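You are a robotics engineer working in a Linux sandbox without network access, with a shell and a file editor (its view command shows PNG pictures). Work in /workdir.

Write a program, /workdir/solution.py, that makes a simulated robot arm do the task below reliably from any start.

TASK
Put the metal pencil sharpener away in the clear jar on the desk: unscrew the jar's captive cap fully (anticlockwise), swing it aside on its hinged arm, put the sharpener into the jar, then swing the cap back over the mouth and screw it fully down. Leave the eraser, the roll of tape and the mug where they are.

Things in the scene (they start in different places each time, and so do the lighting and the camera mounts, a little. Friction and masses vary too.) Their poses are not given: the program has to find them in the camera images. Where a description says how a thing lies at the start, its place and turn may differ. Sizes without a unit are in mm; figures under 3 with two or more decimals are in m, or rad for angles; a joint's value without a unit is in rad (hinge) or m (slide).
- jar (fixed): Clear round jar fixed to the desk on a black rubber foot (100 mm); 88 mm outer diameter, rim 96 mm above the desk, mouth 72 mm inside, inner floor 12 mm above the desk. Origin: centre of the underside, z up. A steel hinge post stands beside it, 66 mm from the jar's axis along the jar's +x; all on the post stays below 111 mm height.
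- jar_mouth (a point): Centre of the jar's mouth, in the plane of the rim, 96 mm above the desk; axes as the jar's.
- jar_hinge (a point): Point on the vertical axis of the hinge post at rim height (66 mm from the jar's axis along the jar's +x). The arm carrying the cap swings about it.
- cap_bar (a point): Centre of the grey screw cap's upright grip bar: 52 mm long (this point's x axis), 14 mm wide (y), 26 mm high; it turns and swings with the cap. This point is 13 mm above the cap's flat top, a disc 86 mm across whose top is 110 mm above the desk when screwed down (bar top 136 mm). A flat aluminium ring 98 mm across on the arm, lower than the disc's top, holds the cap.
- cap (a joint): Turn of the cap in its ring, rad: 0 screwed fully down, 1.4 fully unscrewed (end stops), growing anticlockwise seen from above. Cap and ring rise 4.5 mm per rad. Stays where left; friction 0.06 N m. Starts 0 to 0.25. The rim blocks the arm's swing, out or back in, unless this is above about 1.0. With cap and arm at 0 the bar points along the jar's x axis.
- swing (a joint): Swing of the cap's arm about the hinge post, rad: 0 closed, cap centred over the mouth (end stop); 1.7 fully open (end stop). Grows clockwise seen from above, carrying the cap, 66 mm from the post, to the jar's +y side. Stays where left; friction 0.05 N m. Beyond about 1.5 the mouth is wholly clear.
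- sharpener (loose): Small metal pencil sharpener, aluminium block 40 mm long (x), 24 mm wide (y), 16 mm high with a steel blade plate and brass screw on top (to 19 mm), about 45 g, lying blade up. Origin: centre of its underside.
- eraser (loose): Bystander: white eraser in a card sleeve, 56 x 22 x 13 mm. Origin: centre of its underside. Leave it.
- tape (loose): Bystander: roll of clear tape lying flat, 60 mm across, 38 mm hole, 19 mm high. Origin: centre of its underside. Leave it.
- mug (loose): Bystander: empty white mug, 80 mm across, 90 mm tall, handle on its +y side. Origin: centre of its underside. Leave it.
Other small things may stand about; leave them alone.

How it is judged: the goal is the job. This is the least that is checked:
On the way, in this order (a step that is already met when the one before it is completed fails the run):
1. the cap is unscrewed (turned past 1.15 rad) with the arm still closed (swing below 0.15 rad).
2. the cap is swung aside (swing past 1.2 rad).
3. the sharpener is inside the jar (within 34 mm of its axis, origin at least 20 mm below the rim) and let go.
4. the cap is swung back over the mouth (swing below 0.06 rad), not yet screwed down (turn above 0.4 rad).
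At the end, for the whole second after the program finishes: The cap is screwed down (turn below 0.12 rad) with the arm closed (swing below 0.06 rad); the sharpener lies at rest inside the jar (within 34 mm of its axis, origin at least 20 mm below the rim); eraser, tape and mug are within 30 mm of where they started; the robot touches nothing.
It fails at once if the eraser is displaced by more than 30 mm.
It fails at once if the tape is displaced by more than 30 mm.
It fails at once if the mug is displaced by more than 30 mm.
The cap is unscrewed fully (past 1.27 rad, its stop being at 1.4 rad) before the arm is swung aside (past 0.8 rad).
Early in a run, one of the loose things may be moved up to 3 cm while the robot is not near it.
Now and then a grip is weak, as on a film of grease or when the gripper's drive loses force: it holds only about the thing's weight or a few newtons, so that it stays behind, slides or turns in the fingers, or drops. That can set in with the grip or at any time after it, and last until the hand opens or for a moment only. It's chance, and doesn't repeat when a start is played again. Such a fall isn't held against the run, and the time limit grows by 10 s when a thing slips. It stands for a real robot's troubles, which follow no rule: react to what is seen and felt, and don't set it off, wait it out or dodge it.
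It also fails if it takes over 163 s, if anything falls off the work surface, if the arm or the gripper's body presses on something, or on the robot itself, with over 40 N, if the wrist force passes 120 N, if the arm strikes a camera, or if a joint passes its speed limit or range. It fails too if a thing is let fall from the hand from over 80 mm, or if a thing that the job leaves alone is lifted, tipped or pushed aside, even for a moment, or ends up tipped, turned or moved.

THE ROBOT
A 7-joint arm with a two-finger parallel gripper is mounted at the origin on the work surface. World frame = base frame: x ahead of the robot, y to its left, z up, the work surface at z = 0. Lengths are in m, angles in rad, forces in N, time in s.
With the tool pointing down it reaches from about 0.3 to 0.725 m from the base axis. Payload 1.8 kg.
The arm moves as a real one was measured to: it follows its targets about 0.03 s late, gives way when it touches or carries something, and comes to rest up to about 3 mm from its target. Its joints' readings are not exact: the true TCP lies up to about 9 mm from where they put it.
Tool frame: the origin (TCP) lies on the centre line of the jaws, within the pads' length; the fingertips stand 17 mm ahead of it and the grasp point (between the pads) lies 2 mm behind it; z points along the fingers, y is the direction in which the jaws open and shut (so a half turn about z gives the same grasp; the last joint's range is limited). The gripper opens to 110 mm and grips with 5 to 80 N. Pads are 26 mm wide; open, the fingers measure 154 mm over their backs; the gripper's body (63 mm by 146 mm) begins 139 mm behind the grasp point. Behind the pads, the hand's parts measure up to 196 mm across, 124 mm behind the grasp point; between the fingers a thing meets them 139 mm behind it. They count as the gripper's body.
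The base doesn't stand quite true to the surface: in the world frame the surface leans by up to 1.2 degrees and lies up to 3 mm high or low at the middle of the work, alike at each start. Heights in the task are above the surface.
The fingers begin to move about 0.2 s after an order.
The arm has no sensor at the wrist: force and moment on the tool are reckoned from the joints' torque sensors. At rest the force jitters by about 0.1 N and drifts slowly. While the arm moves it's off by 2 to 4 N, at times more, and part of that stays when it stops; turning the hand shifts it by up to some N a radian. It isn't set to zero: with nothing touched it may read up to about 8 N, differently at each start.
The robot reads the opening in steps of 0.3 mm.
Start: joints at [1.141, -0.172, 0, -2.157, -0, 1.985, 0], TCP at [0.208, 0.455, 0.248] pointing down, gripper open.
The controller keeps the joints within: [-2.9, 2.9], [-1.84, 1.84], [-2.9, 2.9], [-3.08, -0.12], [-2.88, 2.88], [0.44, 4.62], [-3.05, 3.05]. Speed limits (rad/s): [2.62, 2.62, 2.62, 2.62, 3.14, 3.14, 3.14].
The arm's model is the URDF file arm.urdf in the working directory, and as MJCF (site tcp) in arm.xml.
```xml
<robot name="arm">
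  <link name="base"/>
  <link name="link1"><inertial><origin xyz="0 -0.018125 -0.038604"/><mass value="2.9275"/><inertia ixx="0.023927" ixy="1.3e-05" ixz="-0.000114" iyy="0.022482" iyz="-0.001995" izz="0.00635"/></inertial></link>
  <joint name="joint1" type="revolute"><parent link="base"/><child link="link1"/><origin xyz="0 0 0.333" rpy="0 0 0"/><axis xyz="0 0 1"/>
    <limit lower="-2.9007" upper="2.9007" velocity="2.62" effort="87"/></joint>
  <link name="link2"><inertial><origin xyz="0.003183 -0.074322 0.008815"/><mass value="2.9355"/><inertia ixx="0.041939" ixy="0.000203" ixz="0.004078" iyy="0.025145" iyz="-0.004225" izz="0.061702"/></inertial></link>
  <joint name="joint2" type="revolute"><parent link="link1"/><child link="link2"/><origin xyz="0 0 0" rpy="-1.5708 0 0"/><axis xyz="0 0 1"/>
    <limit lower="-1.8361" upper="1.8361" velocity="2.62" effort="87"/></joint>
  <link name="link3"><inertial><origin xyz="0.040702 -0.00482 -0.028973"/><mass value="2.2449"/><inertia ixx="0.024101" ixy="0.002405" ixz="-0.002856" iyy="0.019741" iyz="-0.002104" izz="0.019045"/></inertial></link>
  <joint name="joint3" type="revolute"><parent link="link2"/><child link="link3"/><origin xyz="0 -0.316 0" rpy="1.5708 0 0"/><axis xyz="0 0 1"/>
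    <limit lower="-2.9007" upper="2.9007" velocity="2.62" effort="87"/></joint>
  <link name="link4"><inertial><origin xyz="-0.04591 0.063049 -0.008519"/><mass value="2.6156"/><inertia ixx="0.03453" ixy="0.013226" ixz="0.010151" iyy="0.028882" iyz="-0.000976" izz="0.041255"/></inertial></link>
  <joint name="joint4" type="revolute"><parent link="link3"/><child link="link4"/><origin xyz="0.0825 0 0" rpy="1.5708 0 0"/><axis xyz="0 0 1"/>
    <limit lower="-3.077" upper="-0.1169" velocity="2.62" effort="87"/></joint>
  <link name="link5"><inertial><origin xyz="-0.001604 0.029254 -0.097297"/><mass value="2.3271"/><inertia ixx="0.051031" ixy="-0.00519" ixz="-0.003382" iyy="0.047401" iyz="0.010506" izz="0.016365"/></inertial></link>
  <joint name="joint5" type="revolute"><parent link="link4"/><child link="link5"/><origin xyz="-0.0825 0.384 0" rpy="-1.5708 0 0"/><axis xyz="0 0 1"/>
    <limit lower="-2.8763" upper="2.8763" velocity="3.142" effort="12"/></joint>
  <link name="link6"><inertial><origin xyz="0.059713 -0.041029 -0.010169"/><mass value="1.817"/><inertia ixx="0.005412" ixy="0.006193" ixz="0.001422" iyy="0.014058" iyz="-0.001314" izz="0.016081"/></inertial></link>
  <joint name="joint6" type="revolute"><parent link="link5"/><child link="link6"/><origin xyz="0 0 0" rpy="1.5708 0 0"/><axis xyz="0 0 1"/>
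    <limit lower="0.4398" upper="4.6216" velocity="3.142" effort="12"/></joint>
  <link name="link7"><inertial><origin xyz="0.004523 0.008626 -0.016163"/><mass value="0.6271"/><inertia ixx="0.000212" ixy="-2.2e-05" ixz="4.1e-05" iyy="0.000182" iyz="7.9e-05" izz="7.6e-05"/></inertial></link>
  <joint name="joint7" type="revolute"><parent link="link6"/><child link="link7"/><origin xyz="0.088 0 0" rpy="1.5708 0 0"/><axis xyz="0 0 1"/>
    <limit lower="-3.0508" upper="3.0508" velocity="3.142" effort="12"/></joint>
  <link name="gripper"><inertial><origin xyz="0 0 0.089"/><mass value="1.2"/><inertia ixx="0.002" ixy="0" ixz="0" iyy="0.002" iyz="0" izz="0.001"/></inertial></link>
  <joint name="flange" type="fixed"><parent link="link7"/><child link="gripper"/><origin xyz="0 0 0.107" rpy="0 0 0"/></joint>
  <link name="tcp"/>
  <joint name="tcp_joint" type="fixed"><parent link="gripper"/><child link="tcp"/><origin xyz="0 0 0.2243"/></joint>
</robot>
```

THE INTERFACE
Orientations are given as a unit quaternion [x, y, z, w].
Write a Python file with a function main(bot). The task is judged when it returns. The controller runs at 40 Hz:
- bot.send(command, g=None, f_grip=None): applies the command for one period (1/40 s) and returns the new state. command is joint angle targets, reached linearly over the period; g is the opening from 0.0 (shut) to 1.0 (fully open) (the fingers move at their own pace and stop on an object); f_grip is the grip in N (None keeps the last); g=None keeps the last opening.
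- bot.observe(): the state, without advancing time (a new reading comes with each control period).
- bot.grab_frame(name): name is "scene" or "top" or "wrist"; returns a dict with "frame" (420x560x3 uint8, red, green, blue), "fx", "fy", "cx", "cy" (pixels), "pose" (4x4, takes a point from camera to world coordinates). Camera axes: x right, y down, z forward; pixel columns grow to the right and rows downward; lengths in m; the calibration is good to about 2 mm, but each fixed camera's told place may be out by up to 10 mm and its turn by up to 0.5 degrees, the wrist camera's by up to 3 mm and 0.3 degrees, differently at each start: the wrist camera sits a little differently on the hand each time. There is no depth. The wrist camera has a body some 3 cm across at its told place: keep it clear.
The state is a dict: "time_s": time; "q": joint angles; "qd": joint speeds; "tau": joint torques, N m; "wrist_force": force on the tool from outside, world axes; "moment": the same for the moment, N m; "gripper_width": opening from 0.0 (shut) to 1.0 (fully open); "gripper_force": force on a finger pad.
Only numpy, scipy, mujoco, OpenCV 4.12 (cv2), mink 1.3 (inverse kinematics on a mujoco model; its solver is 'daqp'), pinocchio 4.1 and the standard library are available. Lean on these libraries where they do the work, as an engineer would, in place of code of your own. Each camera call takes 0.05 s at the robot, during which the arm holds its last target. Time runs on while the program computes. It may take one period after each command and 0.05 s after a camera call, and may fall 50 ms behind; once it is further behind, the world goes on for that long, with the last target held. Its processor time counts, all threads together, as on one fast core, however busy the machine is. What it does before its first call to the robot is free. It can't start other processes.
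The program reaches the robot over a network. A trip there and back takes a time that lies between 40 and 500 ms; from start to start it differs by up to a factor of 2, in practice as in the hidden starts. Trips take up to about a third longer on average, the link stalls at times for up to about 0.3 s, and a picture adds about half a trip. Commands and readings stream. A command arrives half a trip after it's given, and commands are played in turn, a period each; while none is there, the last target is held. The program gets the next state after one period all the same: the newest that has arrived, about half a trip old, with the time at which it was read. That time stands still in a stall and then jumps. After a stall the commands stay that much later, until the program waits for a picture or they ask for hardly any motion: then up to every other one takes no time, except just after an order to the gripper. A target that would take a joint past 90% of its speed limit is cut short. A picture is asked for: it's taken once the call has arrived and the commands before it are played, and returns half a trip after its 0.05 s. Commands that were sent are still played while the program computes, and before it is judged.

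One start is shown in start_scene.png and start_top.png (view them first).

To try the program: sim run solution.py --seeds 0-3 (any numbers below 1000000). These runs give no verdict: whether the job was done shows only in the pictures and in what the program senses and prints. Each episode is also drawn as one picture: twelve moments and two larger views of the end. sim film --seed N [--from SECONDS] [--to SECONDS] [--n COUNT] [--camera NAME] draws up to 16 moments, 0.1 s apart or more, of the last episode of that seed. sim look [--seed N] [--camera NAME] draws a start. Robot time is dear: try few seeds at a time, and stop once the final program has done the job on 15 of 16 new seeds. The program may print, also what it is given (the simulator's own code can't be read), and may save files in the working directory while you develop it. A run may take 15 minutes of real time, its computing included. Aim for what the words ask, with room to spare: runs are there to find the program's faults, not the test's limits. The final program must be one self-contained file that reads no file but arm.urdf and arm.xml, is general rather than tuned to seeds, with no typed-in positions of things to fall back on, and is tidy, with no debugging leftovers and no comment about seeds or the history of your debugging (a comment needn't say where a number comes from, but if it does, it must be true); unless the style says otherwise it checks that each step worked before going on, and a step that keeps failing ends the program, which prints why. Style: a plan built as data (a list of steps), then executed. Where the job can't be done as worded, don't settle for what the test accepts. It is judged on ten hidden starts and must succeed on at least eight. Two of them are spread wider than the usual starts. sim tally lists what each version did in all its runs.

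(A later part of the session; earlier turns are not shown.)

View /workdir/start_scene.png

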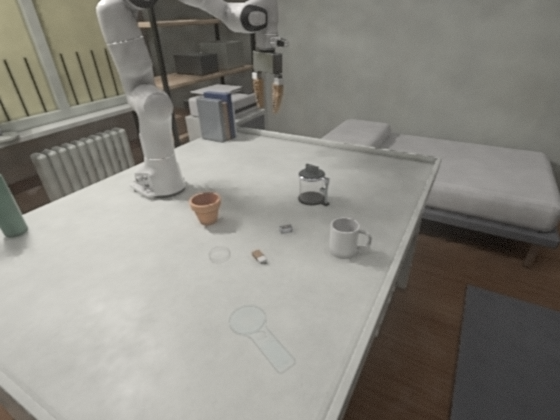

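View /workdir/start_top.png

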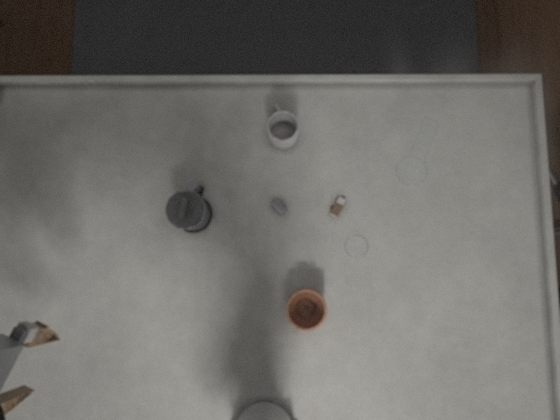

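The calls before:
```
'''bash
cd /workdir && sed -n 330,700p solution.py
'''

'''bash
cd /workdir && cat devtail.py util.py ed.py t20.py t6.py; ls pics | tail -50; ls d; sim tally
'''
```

```text
    yaws, turns = np.arange(-np.pi, np.pi, 0.03), np.arange(-2, 12)
    starts = []
    for pose in poses:
        link, bar = (match(views, outline, grid(*pose[:3, None], yaws)) for outline in (LINK_OUTLINE, BAR_OUTLINE))
        both = link[:, None] + bar[(np.arange(len(yaws))[:, None] + turns) % len(yaws)]
        i, j = np.unravel_index(np.argmax(both), both.shape)
        starts.append([*pose[:3], yaws[i], yaws[i] + 0.03 * turns[j]])
    starts, score = np.array(starts), lambda rows: cap_match(views, rows)
    steps = [0.001, 0.001, 0.002 if len(views) > 1 else 0, 0.02, 0.02]
    row, quality = max((polish(score, start, steps) for start in starts[np.argsort(-score(starts))[:3]]),
                       key=lambda fit: fit[1])
    row[4] = bar_yaw(views, row)
    return row, quality


def find_screws(view, near, reach, desk):
    """Places where the view shows a small brass spot with nothing warm around it."""
    patch = Patch(near, reach, 0.001)
    plan, seen = patch.resample(view, warmth(view), desk + SCREW_HEIGHT)
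    r, _ = patch.polar(0.012)
    warm_around = cv2.dilate(cv2.blur(plan, (5, 5)), ((r > 0.008) & (r < 0.012)).astype(np.uint8))
    score = patch.spot_contrast(plan, 0.0026, 0.006, 0.01) * ndimage.minimum_filter(seen, 15)
    places = []
    for xy, peak in patch.peaks(score * (warm_around < 0.14), 0.09, 3, 0.01):
        weight = np.maximum(score - peak / 2, 0) * (patch.distance(xy) < 0.005)
        places.append(np.r_[np.tensordot(weight, patch.xy, 2) / weight.sum(), desk + SCREW_HEIGHT])
    return places


def fit_sharpener_by_screw(views, near, desk):
    """The sharpener lying blade up, or None: its screw gives place and height, its edges the yaw."""
    screws = [find_screws(view, near, 0.03, desk) for view in views]
    if not all(screws):
        return None
    pixels = [view.project(found[0]) for view, found in zip(views, screws)]
    misfit = lambda p: np.concatenate([view.project(p) - pixel for view, pixel in zip(views, pixels)]).astype(float)
    fit = optimize.least_squares(misfit, screws[0][0], jac=lambda p: optimize.approx_fprime(p, misfit, 1e-3))
    if np.abs(fit.fun).max() > 3 or abs(fit.x[2] - SCREW_HEIGHT - desk) > 0.02:
        return None
    yaws = np.arange(-np.pi, np.pi, 0.03)
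    centres = fit.x[:2] - SCREW_OFFSET * heading(yaws + np.pi / 2).T
    poses = np.c_[centres, np.full_like(yaws, fit.x[2] - SCREW_HEIGHT), yaws]
    score = lambda rows: match(views, rectangle(*SHARPENER), rows)
    pose, quality = polish(score, best_of(score, poses), [0.0005, 0.0005, 0, 0.03])
    return Block(pose, SHARPENER) if quality > 0.8 else None


def fit_block(views, size, near, reach, desk):
    """The best fit near a place of a block's top face, and its match."""
    outline = rectangle(*size)
    score = lambda rows: match(views, outline, rows)
    poses = grid(span(near[0], reach, 0.002), span(near[1], reach, 0.002), [desk], np.arange(0, np.pi, 0.13))
    fits = [polish(score, pose, [0.001, 0.001, 0, 0.04]) for pose in poses[np.argsort(-score(poses))[:2]]]
    pose, quality = max(fits, key=lambda fit: fit[1])
    return Block(pose, size), quality


def fit_tumbled_sharpener(views, near, desk):
    """The sharpener lying on any face, or None, and its match."""
    length, width, height = SHARPENER
    fits = [fit_block(views, size, near, 0.012, desk)
            for size in ((length, width, height), (length, height, width), (width, height, length))]
    block, quality = max(fits, key=lambda fit: fit[1] + 100 * fit[0].size[0] * fit[0].size[1])  # small faces fit easily
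    return (block if quality > 1.5 and is_grey(views[-1], block.pose, desk + ERASER[2]) else None), quality


def find_grey_blocks(view, near, reach, desk):
    """Places where the view shows a lone, uncoloured block of the sharpener's size, best first."""
    patch = Patch(near, reach, 0.002)
    z = desk + SHARPENER[2]
    edges = cv2.GaussianBlur(np.hypot(*(s.mean(-1) for s in view.slopes)), (0, 0), 1)
    plan, seen = patch.resample(view, np.minimum(edges, 0.06), z)
    warm = cv2.GaussianBlur(patch.resample(view, warmth(view) * view.clear, z)[0], (0, 0), 6)
    score = patch.spot_contrast(plan, 0.022, 0.034, 0.046, skip=3) - 0.2 * np.maximum(warm, 0)
    spots = patch.peaks(score * ndimage.minimum_filter(seen, 11), 0.004, 5, 0.03)
    fits = sorted((fit_tumbled_sharpener([view], xy, desk) for xy, _ in spots), key=lambda fit: -fit[1])
    return [block.pose[:2] for block, _ in fits if block is not None]


# ---------------------------------------------------------------- bystanders
# An obstacle is an upright cylinder: x, y, radius, height.

def mug_obstacles(views, near, desk, jar):
    """The mug and its handle, if it stands near a place."""
    patch = Patch(near, 0.19, 0.0015)
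    score = (patch.circle_score(views, MUG_RADIUS - 0.002, desk + MUG_HEIGHT)
             + 0.5 * patch.circle_score(views, MUG_RADIUS, desk))
    found = []
    warm = np.max([patch.resample(view, warmth(view) * view.clear, desk + MUG_HEIGHT)[0] for view in views], axis=0)
    free = ((patch.distance(near) > MUG_RADIUS + 0.01) & (patch.distance(jar) > 2 * MUG_RADIUS)
            & (cv2.blur(warm, (31, 31)) < 0.25))
    for xy, _ in patch.peaks(score * free, 0.6, 2, 0.04):
        yaws = np.arange(-np.pi, np.pi, 0.03)
        yaws = yaws[np.linalg.norm(xy + 0.056 * heading(yaws).T - near, axis=1) > 0.035]  # not over the sharpener
        yaw = best_of(lambda rows: match(views, HANDLE_OUTLINE, rows), grid(*xy[:, None], [desk], yaws))[3]
        found.append([*xy, MUG_RADIUS + 0.001, MUG_HEIGHT])
        found += [[*(xy + r * heading(yaw)), 0.008, 0.078] for r in (0.05, 0.064)]
    return found


def tape_candidates(views, near, desk, others):
    """Faint circles near a place that may be the roll of tape, as (obstacle, score); none overlaps the others."""
    patch = Patch(near, 0.14, 0.0012)
    score = sum(patch.circle_score(views, TAPE_RADIUS, z, faint=True) for z in (desk, desk + TAPE_HEIGHT))
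    return [([*xy, TAPE_RADIUS + 0.001, TAPE_HEIGHT], peak) for xy, peak in patch.peaks(score, 0.33, 6, 0.03)
            if np.min(np.linalg.norm(others[:, :2] - xy, axis=1) - others[:, 2]) > TAPE_RADIUS - 0.005]


def coloured_obstacles(views, near, desk):
    """The eraser, found by its sleeve, and whatever space larger coloured things may fill."""
    patch = Patch(near, 0.11, 0.003)
    found, large_masks, sleeves = [], [], []
    for view in views:
        tint = cv2.GaussianBlur(view.log - view.log.mean(-1, keepdims=True), (0, 0), 1.2)
        coloured = (np.ptp(tint - np.median(tint[view.clear > 0], axis=0), axis=-1) > 0.25) & (view.clear > 0)
        _, labels, stats, centres = cv2.connectedComponentsWithStats(coloured.astype(np.uint8))
        areas = stats[:, cv2.CC_STAT_AREA] * ((view.pose[2, 3] - desk) / view.focal[0]) ** 2
        large = areas > 1.3 * ERASER[0] * ERASER[1]
        large_masks.append((large[labels] & coloured).astype(np.float32))
        sleeves += [view.on_plane(c, desk + ERASER[2]) for c in centres[~large & (areas > 2e-4)]]
    fitted = []
    for sleeve in sleeves:
        if np.linalg.norm(sleeve[:2] - near[:2]) < 0.11 and all(np.linalg.norm(sleeve - f) > 0.02 for f in fitted):
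            fitted.append(sleeve)
            eraser, _ = fit_block(views, ERASER, sleeve, 0.014, desk)
            found += [[x, y, 0.001, ERASER[2]] for x, y, _ in place(rectangle(*ERASER), eraser.pose).reshape(-1, 3)]
    for z in (0.02, 0.05, 0.075):
        samples = [patch.resample(view, mask, desk + z) for view, mask in zip(views, large_masks)]
        filled = np.all([(mask > 0.5) | ~seen for mask, seen in samples], axis=0)
        filled &= np.any([seen for _, seen in samples], axis=0)
        found += [[x, y, patch.step, z + 0.01] for x, y in patch.xy[filled]]
    return found


def finger_clearance(xy, yaw, opening, obstacles):
    """Least gap between the obstacles and the fingers when their tips are down at the desk."""
    offset = obstacles[:, :2] - xy
    along = np.abs(offset @ heading(yaw)) - PAD_HALF_WIDTH
    across = np.abs(offset @ heading(yaw + np.pi / 2)) - opening / 2 - finger_thickness(obstacles[:, 3])
    return np.min(np.hypot(np.maximum(along, 0), np.maximum(across, 0)) - obstacles[:, 2])


def choose_grasp(block, obstacles):
    """A grasp with room for the fingers: central, square and across the narrow side if that can be had."""
    length, width, _ = block.size
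    options = []
    for turn, held, free, cost in ((0, width, length, 0), (np.pi / 2, length, width, 0.005)):
        gaps = [0.008, 0.006, 0.004]
        for skew, slide, gap_a, gap_b in grid(span(0, 0.3, 0.15), span(0, free / 5, free / 10), gaps, gaps):
            yaw = block.pose[3] + turn + skew
            xy = block.pose[:2] + slide * heading(yaw) + (gap_a - gap_b) / 2 * heading(yaw + np.pi / 2)
            opening = held * np.cos(skew) + free * abs(np.sin(skew)) + gap_a + gap_b
            clearance = finger_clearance(xy, yaw, opening, obstacles)
            merit = min(clearance, 0.01) - cost - 0.02 * abs(skew) - 0.2 * abs(slide) + 0.3 * (gap_a + gap_b)
            options.append((merit - (clearance < LEAST_CLEARANCE), Grasp(xy, yaw, held, opening, clearance)))
    return max(options, key=lambda option: option[0])[1]


def lies_in_jar(view, jar):
    """Whether a bright thing of the sharpener's size shows on the jar's black floor."""
    patch = Patch(jar, MOUTH_RADIUS, 0.001)
    plan, seen = patch.resample(view, cv2.GaussianBlur(view.log.mean(-1), (0, 0), 1), jar[2] + FLOOR_HEIGHT + 0.008)
    floor = seen & (patch.distance(jar) < MOUTH_RADIUS - 0.005)
    bright = ndimage.binary_opening(floor & (plan > np.percentile(plan[floor], 25) + 0.3), np.ones((5, 5)))
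    return bright.sum() * patch.step ** 2 > 2e-4


# ---------------------------------------------------------------- the arm

class Hand:
    """Moves the downward-pointing hand and takes its pictures.

    Readings lag the commands by a network trip, so results are judged only
    after look(), which waits until all the commands have been played.
    """

    def __init__(self, bot):
        self.bot = bot
        self.model = mujoco.MjModel.from_xml_path("arm.xml")
        self.commanded, self.measured = mink.Configuration(self.model), mink.Configuration(self.model)
        self.state = bot.observe()
        self.commanded.update(np.array(self.state["q"]))
        self.reach_task = mink.FrameTask("tcp", "site", position_cost=1.0, orientation_cost=0.5)
        self.elbow_task = mink.PostureTask(self.model, cost=[0, 0, 0.02, 0, 0, 0, 0])
        self.elbow_task.set_target(np.array(self.state["q"]))
        self.target = self.pose()
        self.free_force = np.array(self.state["wrist_force"])
        self.told_mount = self.mount = None

    def tool(self):
        self.measured.update(np.array(self.state["q"]))
        return self.measured.get_transform_frame_to_world("tcp", "site").as_matrix()

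    def pose(self):
        tool = self.tool()
        return np.r_[tool[:3, 3], np.arctan2(tool[1, 0], tool[0, 0])]

    @property
    def opening(self):
        return self.state["gripper_width"] * FULL_OPENING

    def holds(self, width, slack):
        return abs(self.opening + PAD_SQUEEZE - width) < slack

    def send(self, target, **jaws):
        c, s = heading(target[3])
        goal = np.array([[c, s, 0, target[0]], [s, -c, 0, target[1]], [0, 0, -1, target[2]], [0, 0, 0, 1]])
        self.reach_task.set_target(mink.SE3.from_matrix(goal))
        for _ in range(2):
            velocity = mink.solve_ik(self.commanded, [self.reach_task, self.elbow_task], 1.0, "daqp", 1e-6)
            self.commanded.integrate_inplace(velocity, 1.0)
        self.target = np.array(target, float)
        self.state = self.bot.send(self.commanded.q, **jaws)

    def hold(self, seconds, **jaws):
        for _ in range(round(seconds / PERIOD)):
            self.send(self.target, **jaws)

    def set_jaws(self, opening, force=None, wait=0.6):
        self.hold(max(wait, PERIOD), g=opening / FULL_OPENING, f_grip=force)

    def follow(self, path, seconds, watch=None):
        """Run smoothly along path(0..1), giving up if the hand is pressed hard."""
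        count = round(max(seconds, 0.4) / PERIOD)
        load = lambda: np.linalg.norm(self.state["wrist_force"] - self.free_force)
        limit = max(30, load() + 15)
        for u in np.arange(1, count + 1) / count:
            self.send(path(u * u * (3 - 2 * u)))
            if watch:
                watch()
            if load() > limit:
                pressed, relief = self.target, np.r_[self.pose()[:3] - self.target[:3], 0]
                for share in np.linspace(0, 1, 16):
                    self.send(pressed + share * relief)
                raise StepFailed("the hand met something in its way")

    def move(self, goal, speed=0.3, watch=None):
        """Move in a straight line; `speed` is the top speed."""
        start, change = self.target, np.asarray(goal) - self.target
        seconds = 1.5 * max(np.linalg.norm(change[:3]) / speed, abs(change[3]) / 1.5)
        self.follow(lambda u: start + u * change, seconds, watch)

    def move_to_height(self, z, **options):
        self.move([*self.target[:2], z, self.target[3]], **options)

    def rise(self, watch=None):
        if self.target[2] < TRAVEL_HEIGHT - 0.001:
            self.move_to_height(TRAVEL_HEIGHT, speed=0.2, watch=watch)

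    def travel(self, xy, yaw, z=TRAVEL_HEIGHT, speed=0.3, watch=None):
        """Go up to the travelling height, then across to a place (kept within reach)."""
        self.rise(watch)
        radius = np.linalg.norm(xy)
        self.move([*(xy * np.clip(radius, *REACH) / radius), z, yaw], speed, watch)

    def held_up_by(self):
        """How far, at rest, something keeps the yielding arm above its target."""
        return self.pose()[2] - self.target[2]

    def touch_down(self, first):
        """Lower the fingertips in small steps from a first height; the TCP's height at contact, or None."""
        for z in first - 0.004 * np.arange(4):
            self.move_to_height(z, speed=0.04)
            self.look()
            if self.held_up_by() > 0.002:
                return self.pose()[2]
        return None

    def calibrate_camera(self):
        shot = self.bot.grab_frame("wrist")
        self.told_mount = np.linalg.inv(self.tool()) @ shot["pose"]
        shift, quality = wrist_camera_shift(View(shot, self.told_mount))
        if quality < 1.2:
            raise StepFailed("the fingertips don't show in the wrist picture")
        self.mount = self.told_mount.copy()
        self.mount[:3, 3] += shift

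    def look(self):
        """Come to rest and take a wrist picture, with the hand's own parts masked."""
        for _ in range(3):
            self.hold(0.45)
            shot = self.bot.grab_frame("wrist")
            self.hold(PERIOD)
            tool = shot["pose"] @ np.linalg.inv(self.told_mount)
            if np.linalg.norm(tool[:3, 3] - self.tool()[:3, 3]) < 0.0008:
                break
        view = View(shot, tool @ self.mount)
        half = self.opening / 2
        parts = [grid([-0.025, 0.025], [-0.1, 0.1], [-0.141, -0.16])]
        for side in (-1, 1):
            parts.append(np.concatenate([
                grid([-0.015, 0.015], side * np.array([half - 0.002, half + t + 0.004]), [TIP_AHEAD + 0.002 - d])
                for d, t in zip(FINGER_STATIONS, FINGER_THICKNESS)]))
            parts.append(grid([-0.018, 0.018], side * np.array([half - 0.002, half + 0.05]), [-0.095, -0.141]))
        view.hide([part @ tool[:3, :3].T + tool[:3, 3] for part in parts])
        return view

    def look_from_top(self):
        """The top camera's picture, with the arm masked."""
        view = View(self.bot.grab_frame("top"))
        tcp = self.tool()[:3, 3]
        joints = np.vstack([self.measured.data.xpos, tcp])
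        box = grid(*[[-0.07, 0.07]] * 3)
        view.hide([np.vstack([a + box, b + box]) for a, b in zip(joints, joints[1:])])
        return view


def outward(xy):
    return np.arctan2(xy[1], xy[0])


def easy_yaw(yaw, xy):
    """The half turn of a grasp that keeps the last joint nearest the middle of its range."""
    return outward(xy) + wrap(yaw - outward(xy), np.pi)


def yaw_on_closed_cap(jar):
    """The hand's yaw on the bar of the shut cap, leaving the last joint room for the turn and the swing."""
    middle = CAP_STOP - SWING_STOP / 2
    return easy_yaw(jar[3] + middle, jar) - middle


# ---------------------------------------------------------------- the job

class Job:
    """What is known of the scene, and the steps of the plan."""

    def __init__(self, bot):
        self.hand = Hand(bot)
        self.jar_guesses, self.sharpener_guesses = [], []
        self.jar = None                 # pose of the jar
        self.felt_offset = None         # the jar's height by touch, less its height by sight
        self.closed_yaw = None          # hand's yaw on the bar with the cap and its arm at 0
        self.swing = self.turn = 0.0    # the cap's two joints
        self.bar_xy = None              # where the bar was just seen, if it has not been touched since
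        self.holding_bar = False
        self.grasp = self.block = None
        self.may_have_tumbled = False   # if so, the sharpener is looked for without its screw as well
        self.picked = self.stowed = False

    # The cap

    @property
    def hinge(self):
        return self.jar[:2] + HINGE_RADIUS * heading(self.jar[3])

    def cap_xy(self, swing):
        return self.hinge - HINGE_RADIUS * heading(self.jar[3] - swing).T

    def cap_rise(self, turn):
        return self.jar[2] + CAP_PITCH * np.clip(turn, 0, CAP_STOP)

    def bar_grasp(self, swing, turn):
        z = self.cap_rise(turn) + (self.felt_offset or 0) + CAP_HEIGHT + TIP_ABOVE_CAP + TIP_AHEAD
        return np.r_[self.cap_xy(swing), z, self.closed_yaw + turn - max(swing, 0)]

    def see_swing(self, view):
        """The arm's swing from a picture; the hand may be on the bar."""
        swings = np.arange(-0.1, SWING_STOP + 0.1, 0.005)
        poses = np.c_[self.cap_xy(swings), np.full_like(swings, self.cap_rise(self.turn)), self.jar[3] - swings]
        return swings[np.argmax(2 * match([view], RING_OUTLINE, poses) + match([view], LINK_OUTLINE, poses))]

    def see_cap(self):
        """Let go of the bar and measure the cap's swing and turn from above."""
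        self.release_bar()
        self.swing = max(self.swing, 0)
        for _ in range(2):
            above = self.cap_xy(self.swing)
            self.hand.travel(above, self.bar_grasp(self.swing, self.turn)[3])
            self.hand.set_jaws(FULL_OPENING, wait=0.3)
            view = self.hand.look()
```

```text


import pickle as _pk, functools as _ft
np.set_printoptions(precision=4,suppress=True,linewidth=170)
_L=dict(views=[],states=[],calls=[]); _main=main
def _spy(name,show=lambda r:r):
    f=globals()[name]
    def g(*a,**k):
        r=f(*a,**k); print('      ',name,show(r)); return r
    globals()[name]=g
_spy('wrist_camera_shift'); _spy('fit_closed_cap'); _spy('fit_sharpener_by_screw'); _spy('choose_grasp'); _spy('lies_in_jar')
_spy('tape_candidates',lambda r:[(np.round(a[:2],3).tolist(),round(float(b),2)) for a,b in r]);_spy('mug_obstacles',lambda r:np.array(r).round(3).tolist()); _spy('coloured_obstacles',len)
_look=Hand.look
def _l(self):
    import sys
    v=_look(self); s=self.state; who=sys._getframe(1).f_code.co_name
    _L['views'].append(dict(who=who,frame=v.rgb,pose=v.pose,fx=v.focal[0],fy=v.focal[1],cx=v.centre[0],cy=v.centre[1],clear=v.clear>0,s=s,target=self.target))
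    if VERBOSE: print('    #%d %s t=%.1f z=%.4f dev=%s F=%s t7=%.2f w=%.1f'%(len(_L['views'])-1,who,s['time_s'],self.pose()[2],((self.pose()-self.target)[:3]*1000).round(1),(s['wrist_force']-self.free_force).round(1),s['tau'][6],self.opening*1000))
    return v
Hand.look=_l
_sc=Job.see_cap
def _s(self):
    _sc(self); print('       cap swing %.3f turn %.3f off %s'%(self.swing,self.turn,((self.bar_xy-self.cap_xy(self.swing))*1000).round(1)))
Job.see_cap=_s
_ss=Job.see_swing
def _s2(self,v):
    r=_ss(self,v)
    if self.holding_bar: print('       held swing %.3f'%r)
    return r
Job.see_swing=_s2
_send=Hand.send
def _sd(self,t,**k):
    _send(self,t,**k); _L['states'].append((self.target,self.state))
Hand.send=_sd
_ji=Job.__init__
def _j(self,bot):
    _ji(self,bot); _L['_job']=self
Job.__init__=_j
VERBOSE=True
def main(bot):
    try: _main(bot)
    finally:
        j=_L.pop('_job'); _L['jar']=j.jar; _L['block']=j.block and tuple(j.block); _L['grasp']=j.grasp and tuple(j.grasp)
        n='d/r_%d_%d.pkl'%tuple(j.jar[:2]*1000) if j.jar is not None else 'd/r_none.pkl'
        _pk.dump(_L,open(n,'wb')); print(n)
from solution import *; import pickle,glob
np.set_printoptions(precision=4,suppress=True,linewidth=170)
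def V(d):
    v=View(d); v.clear=d['clear'].astype(np.float32); v.slopes=[s*v.clear[...,None] for s in v.slopes]; return v
s=open('solution.py').read()
def rep(a,b):
    global s
    assert s.count(a)==1,(s.count(a),a); s=s.replace(a,b)
def between(a,b,new):
    global s
    i=s.index(a); j=s.index(b,i); s=s[:i]+new+s[j:]
def save(): open('solution.py','w').write(s)
from util import *
exec(open('t16.py').read().split('R=[]')[0])
fn=max(glob.glob('d/r_*'),key=__import__('os').path.getmtime); L=pickle.load(open(fn,'rb')); vs=[V(d) for d in L['views'][1:3]]; j=L['jar']; R=[]
for z in np.arange(-.018,.019,.003):
    r,q=fit_closed_cap(vs,j,.009,[z]) if 0 else (None,None)
    sc=lambda p:match(vs,RING_OUTLINE,p); p=best_of(sc,grid(span(j[0],.009,.001),span(j[1],.009,.001),[z],[j[3]]))
    r,q=polish(lambda r:cap_match(vs,r),np.r_[p,bar_yaw(vs,p)],[.001,.001,0,.02,.02]); r=r[None]
    print(r,round(q,2),[[float(match([v],O,p)[0].round(2)) for O,p in((RING_OUTLINE[:28],r[:,:4]),(RING_OUTLINE[28:],r[:,:4]),(LINK_OUTLINE,r[:,:4]),(BAR_OUTLINE,r[:,[0,1,2,4]]))] for v in vs])
    if round(z*1000) in (-15,-3,9):
        P=np.concatenate([place(RING_OUTLINE,r[:,:4]),place(LINK_OUTLINE,r[:,:4]),place(BAR_OUTLINE,r[:,[0,1,2,4]])],1)
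        R.append(np.vstack([draw(v,P,r[0,:3]+[.01,0,.11]) for v in vs]))
cv2.imwrite('m.png',np.hstack(R))
from solution import *; import pickle,time,solution
np.set_printoptions(precision=3,suppress=True,linewidth=150)
f=pickle.load(open('d/p0.pkl','rb'))['top']
pk=Patch.peaks
def spy(s,sc,l,c,a):
    r=pk(s,sc,l,c,a)
    if c==3 and a==.05: print(n,r[0][0],[round(float(x[1]),2) for x in r],end=' | ' if n%3<2 else '\n')
    return r
Patch.peaks=spy
for n,i in enumerate(list(range(7,19))+list(range(20,56))):
    im=cv2.imread(f'pics/look_{i}.png'); f['frame']=np.ascontiguousarray(im[...,::-1]); v=View(f); v.clear[290:,:110]=0
    J,S=guesses_from_top(v)
look_21.png
look_22.png
look_23.png
look_24.png
look_25.png
look_26.png
look_27.png
look_28.png
look_29.png
look_3.png
look_30.png
look_31.png
look_32.png
look_33.png
look_34.png
look_35.png
look_36.png
look_37.png
look_38.png
look_39.png
look_4.png
look_40.png
look_41.png
look_42.png
look_43.png
look_44.png
look_45.png
look_46.png
look_47.png
look_48.png
look_49.png
look_5.png
look_50.png
look_51.png
look_52.png
look_53.png
look_54.png
look_55.png
look_56.png
look_6.png
look_7.png
look_8.png
look_9.png
part_0_1.png
part_1_100.png
part_2_2000.png
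part_3_2000.png
part_4_2005.png
part_5_2001.png
part_6_3010.png
a_538_242.pkl
a_558_162.pkl
a_570_126.pkl
b_552_116.pkl
p0.pkl
r_505_83.pkl
r_533_148.pkl
r_601_136.pkl
versions 1-2: 4 runs
version 3, p2.py: 1 runs, on seeds 3; peak wrist force 14 N, highest fall 0 mm, largest shift of a thing to be left alone 0 mm
version 4, dev.py: 2 runs, on seeds 1-2; peak wrist force 18 N, highest fall 25 mm, largest shift of a thing to be left alone 0 mm
version 5, dev.py: 3 runs, on seeds 0,34,42; peak wrist force 24 N, highest fall 33 mm, largest shift of a thing to be left alone 0 mm
version 6, dev.py: 4 runs, on seeds 0,30,32,42; peak wrist force 16 N, highest fall 29 mm, largest shift of a thing to be left alone 0 mm
version 7, inj.py: 3 runs, on seeds 100-102; peak wrist force 16 N, highest fall 131 mm, largest shift of a thing to be left alone 0 mm
version 8, inj.py: 3 runs, on seeds 103-105; peak wrist force 18 N, highest fall 114 mm, largest shift of a thing to be left alone 0 mm
version 9, inj.py: 3 runs, on seeds 103-104,106; peak wrist force 22 N, highest fall 93 mm, largest shift of a thing to be left alone 43 mm
version 10, solution.py: 8 runs, on seeds 2000-2007; peak wrist force 28 N, highest fall 26 mm, largest shift of a thing to be left alone 0 mm
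version 11, dev.py: 3 runs, on seeds 0,2000,2005; peak wrist force 23 N, highest fall 46 mm, largest shift of a thing to be left alone 0 mm
version 12, dev.py: 2 runs, on seeds 34,2000; peak wrist force 10 N, highest fall 32 mm, largest shift of a thing to be left alone 0 mm
version 13, solution.py as it stands: 16 runs, on seeds 3000-3015; peak wrist force 39 N, highest fall 46 mm, largest shift of a thing to be left alone 0 mm
version 14, dev.py: 1 runs, on seeds 3010; peak wrist force 10 N, highest fall 20 mm, largest shift of a thing to be left alone 0 mm
```

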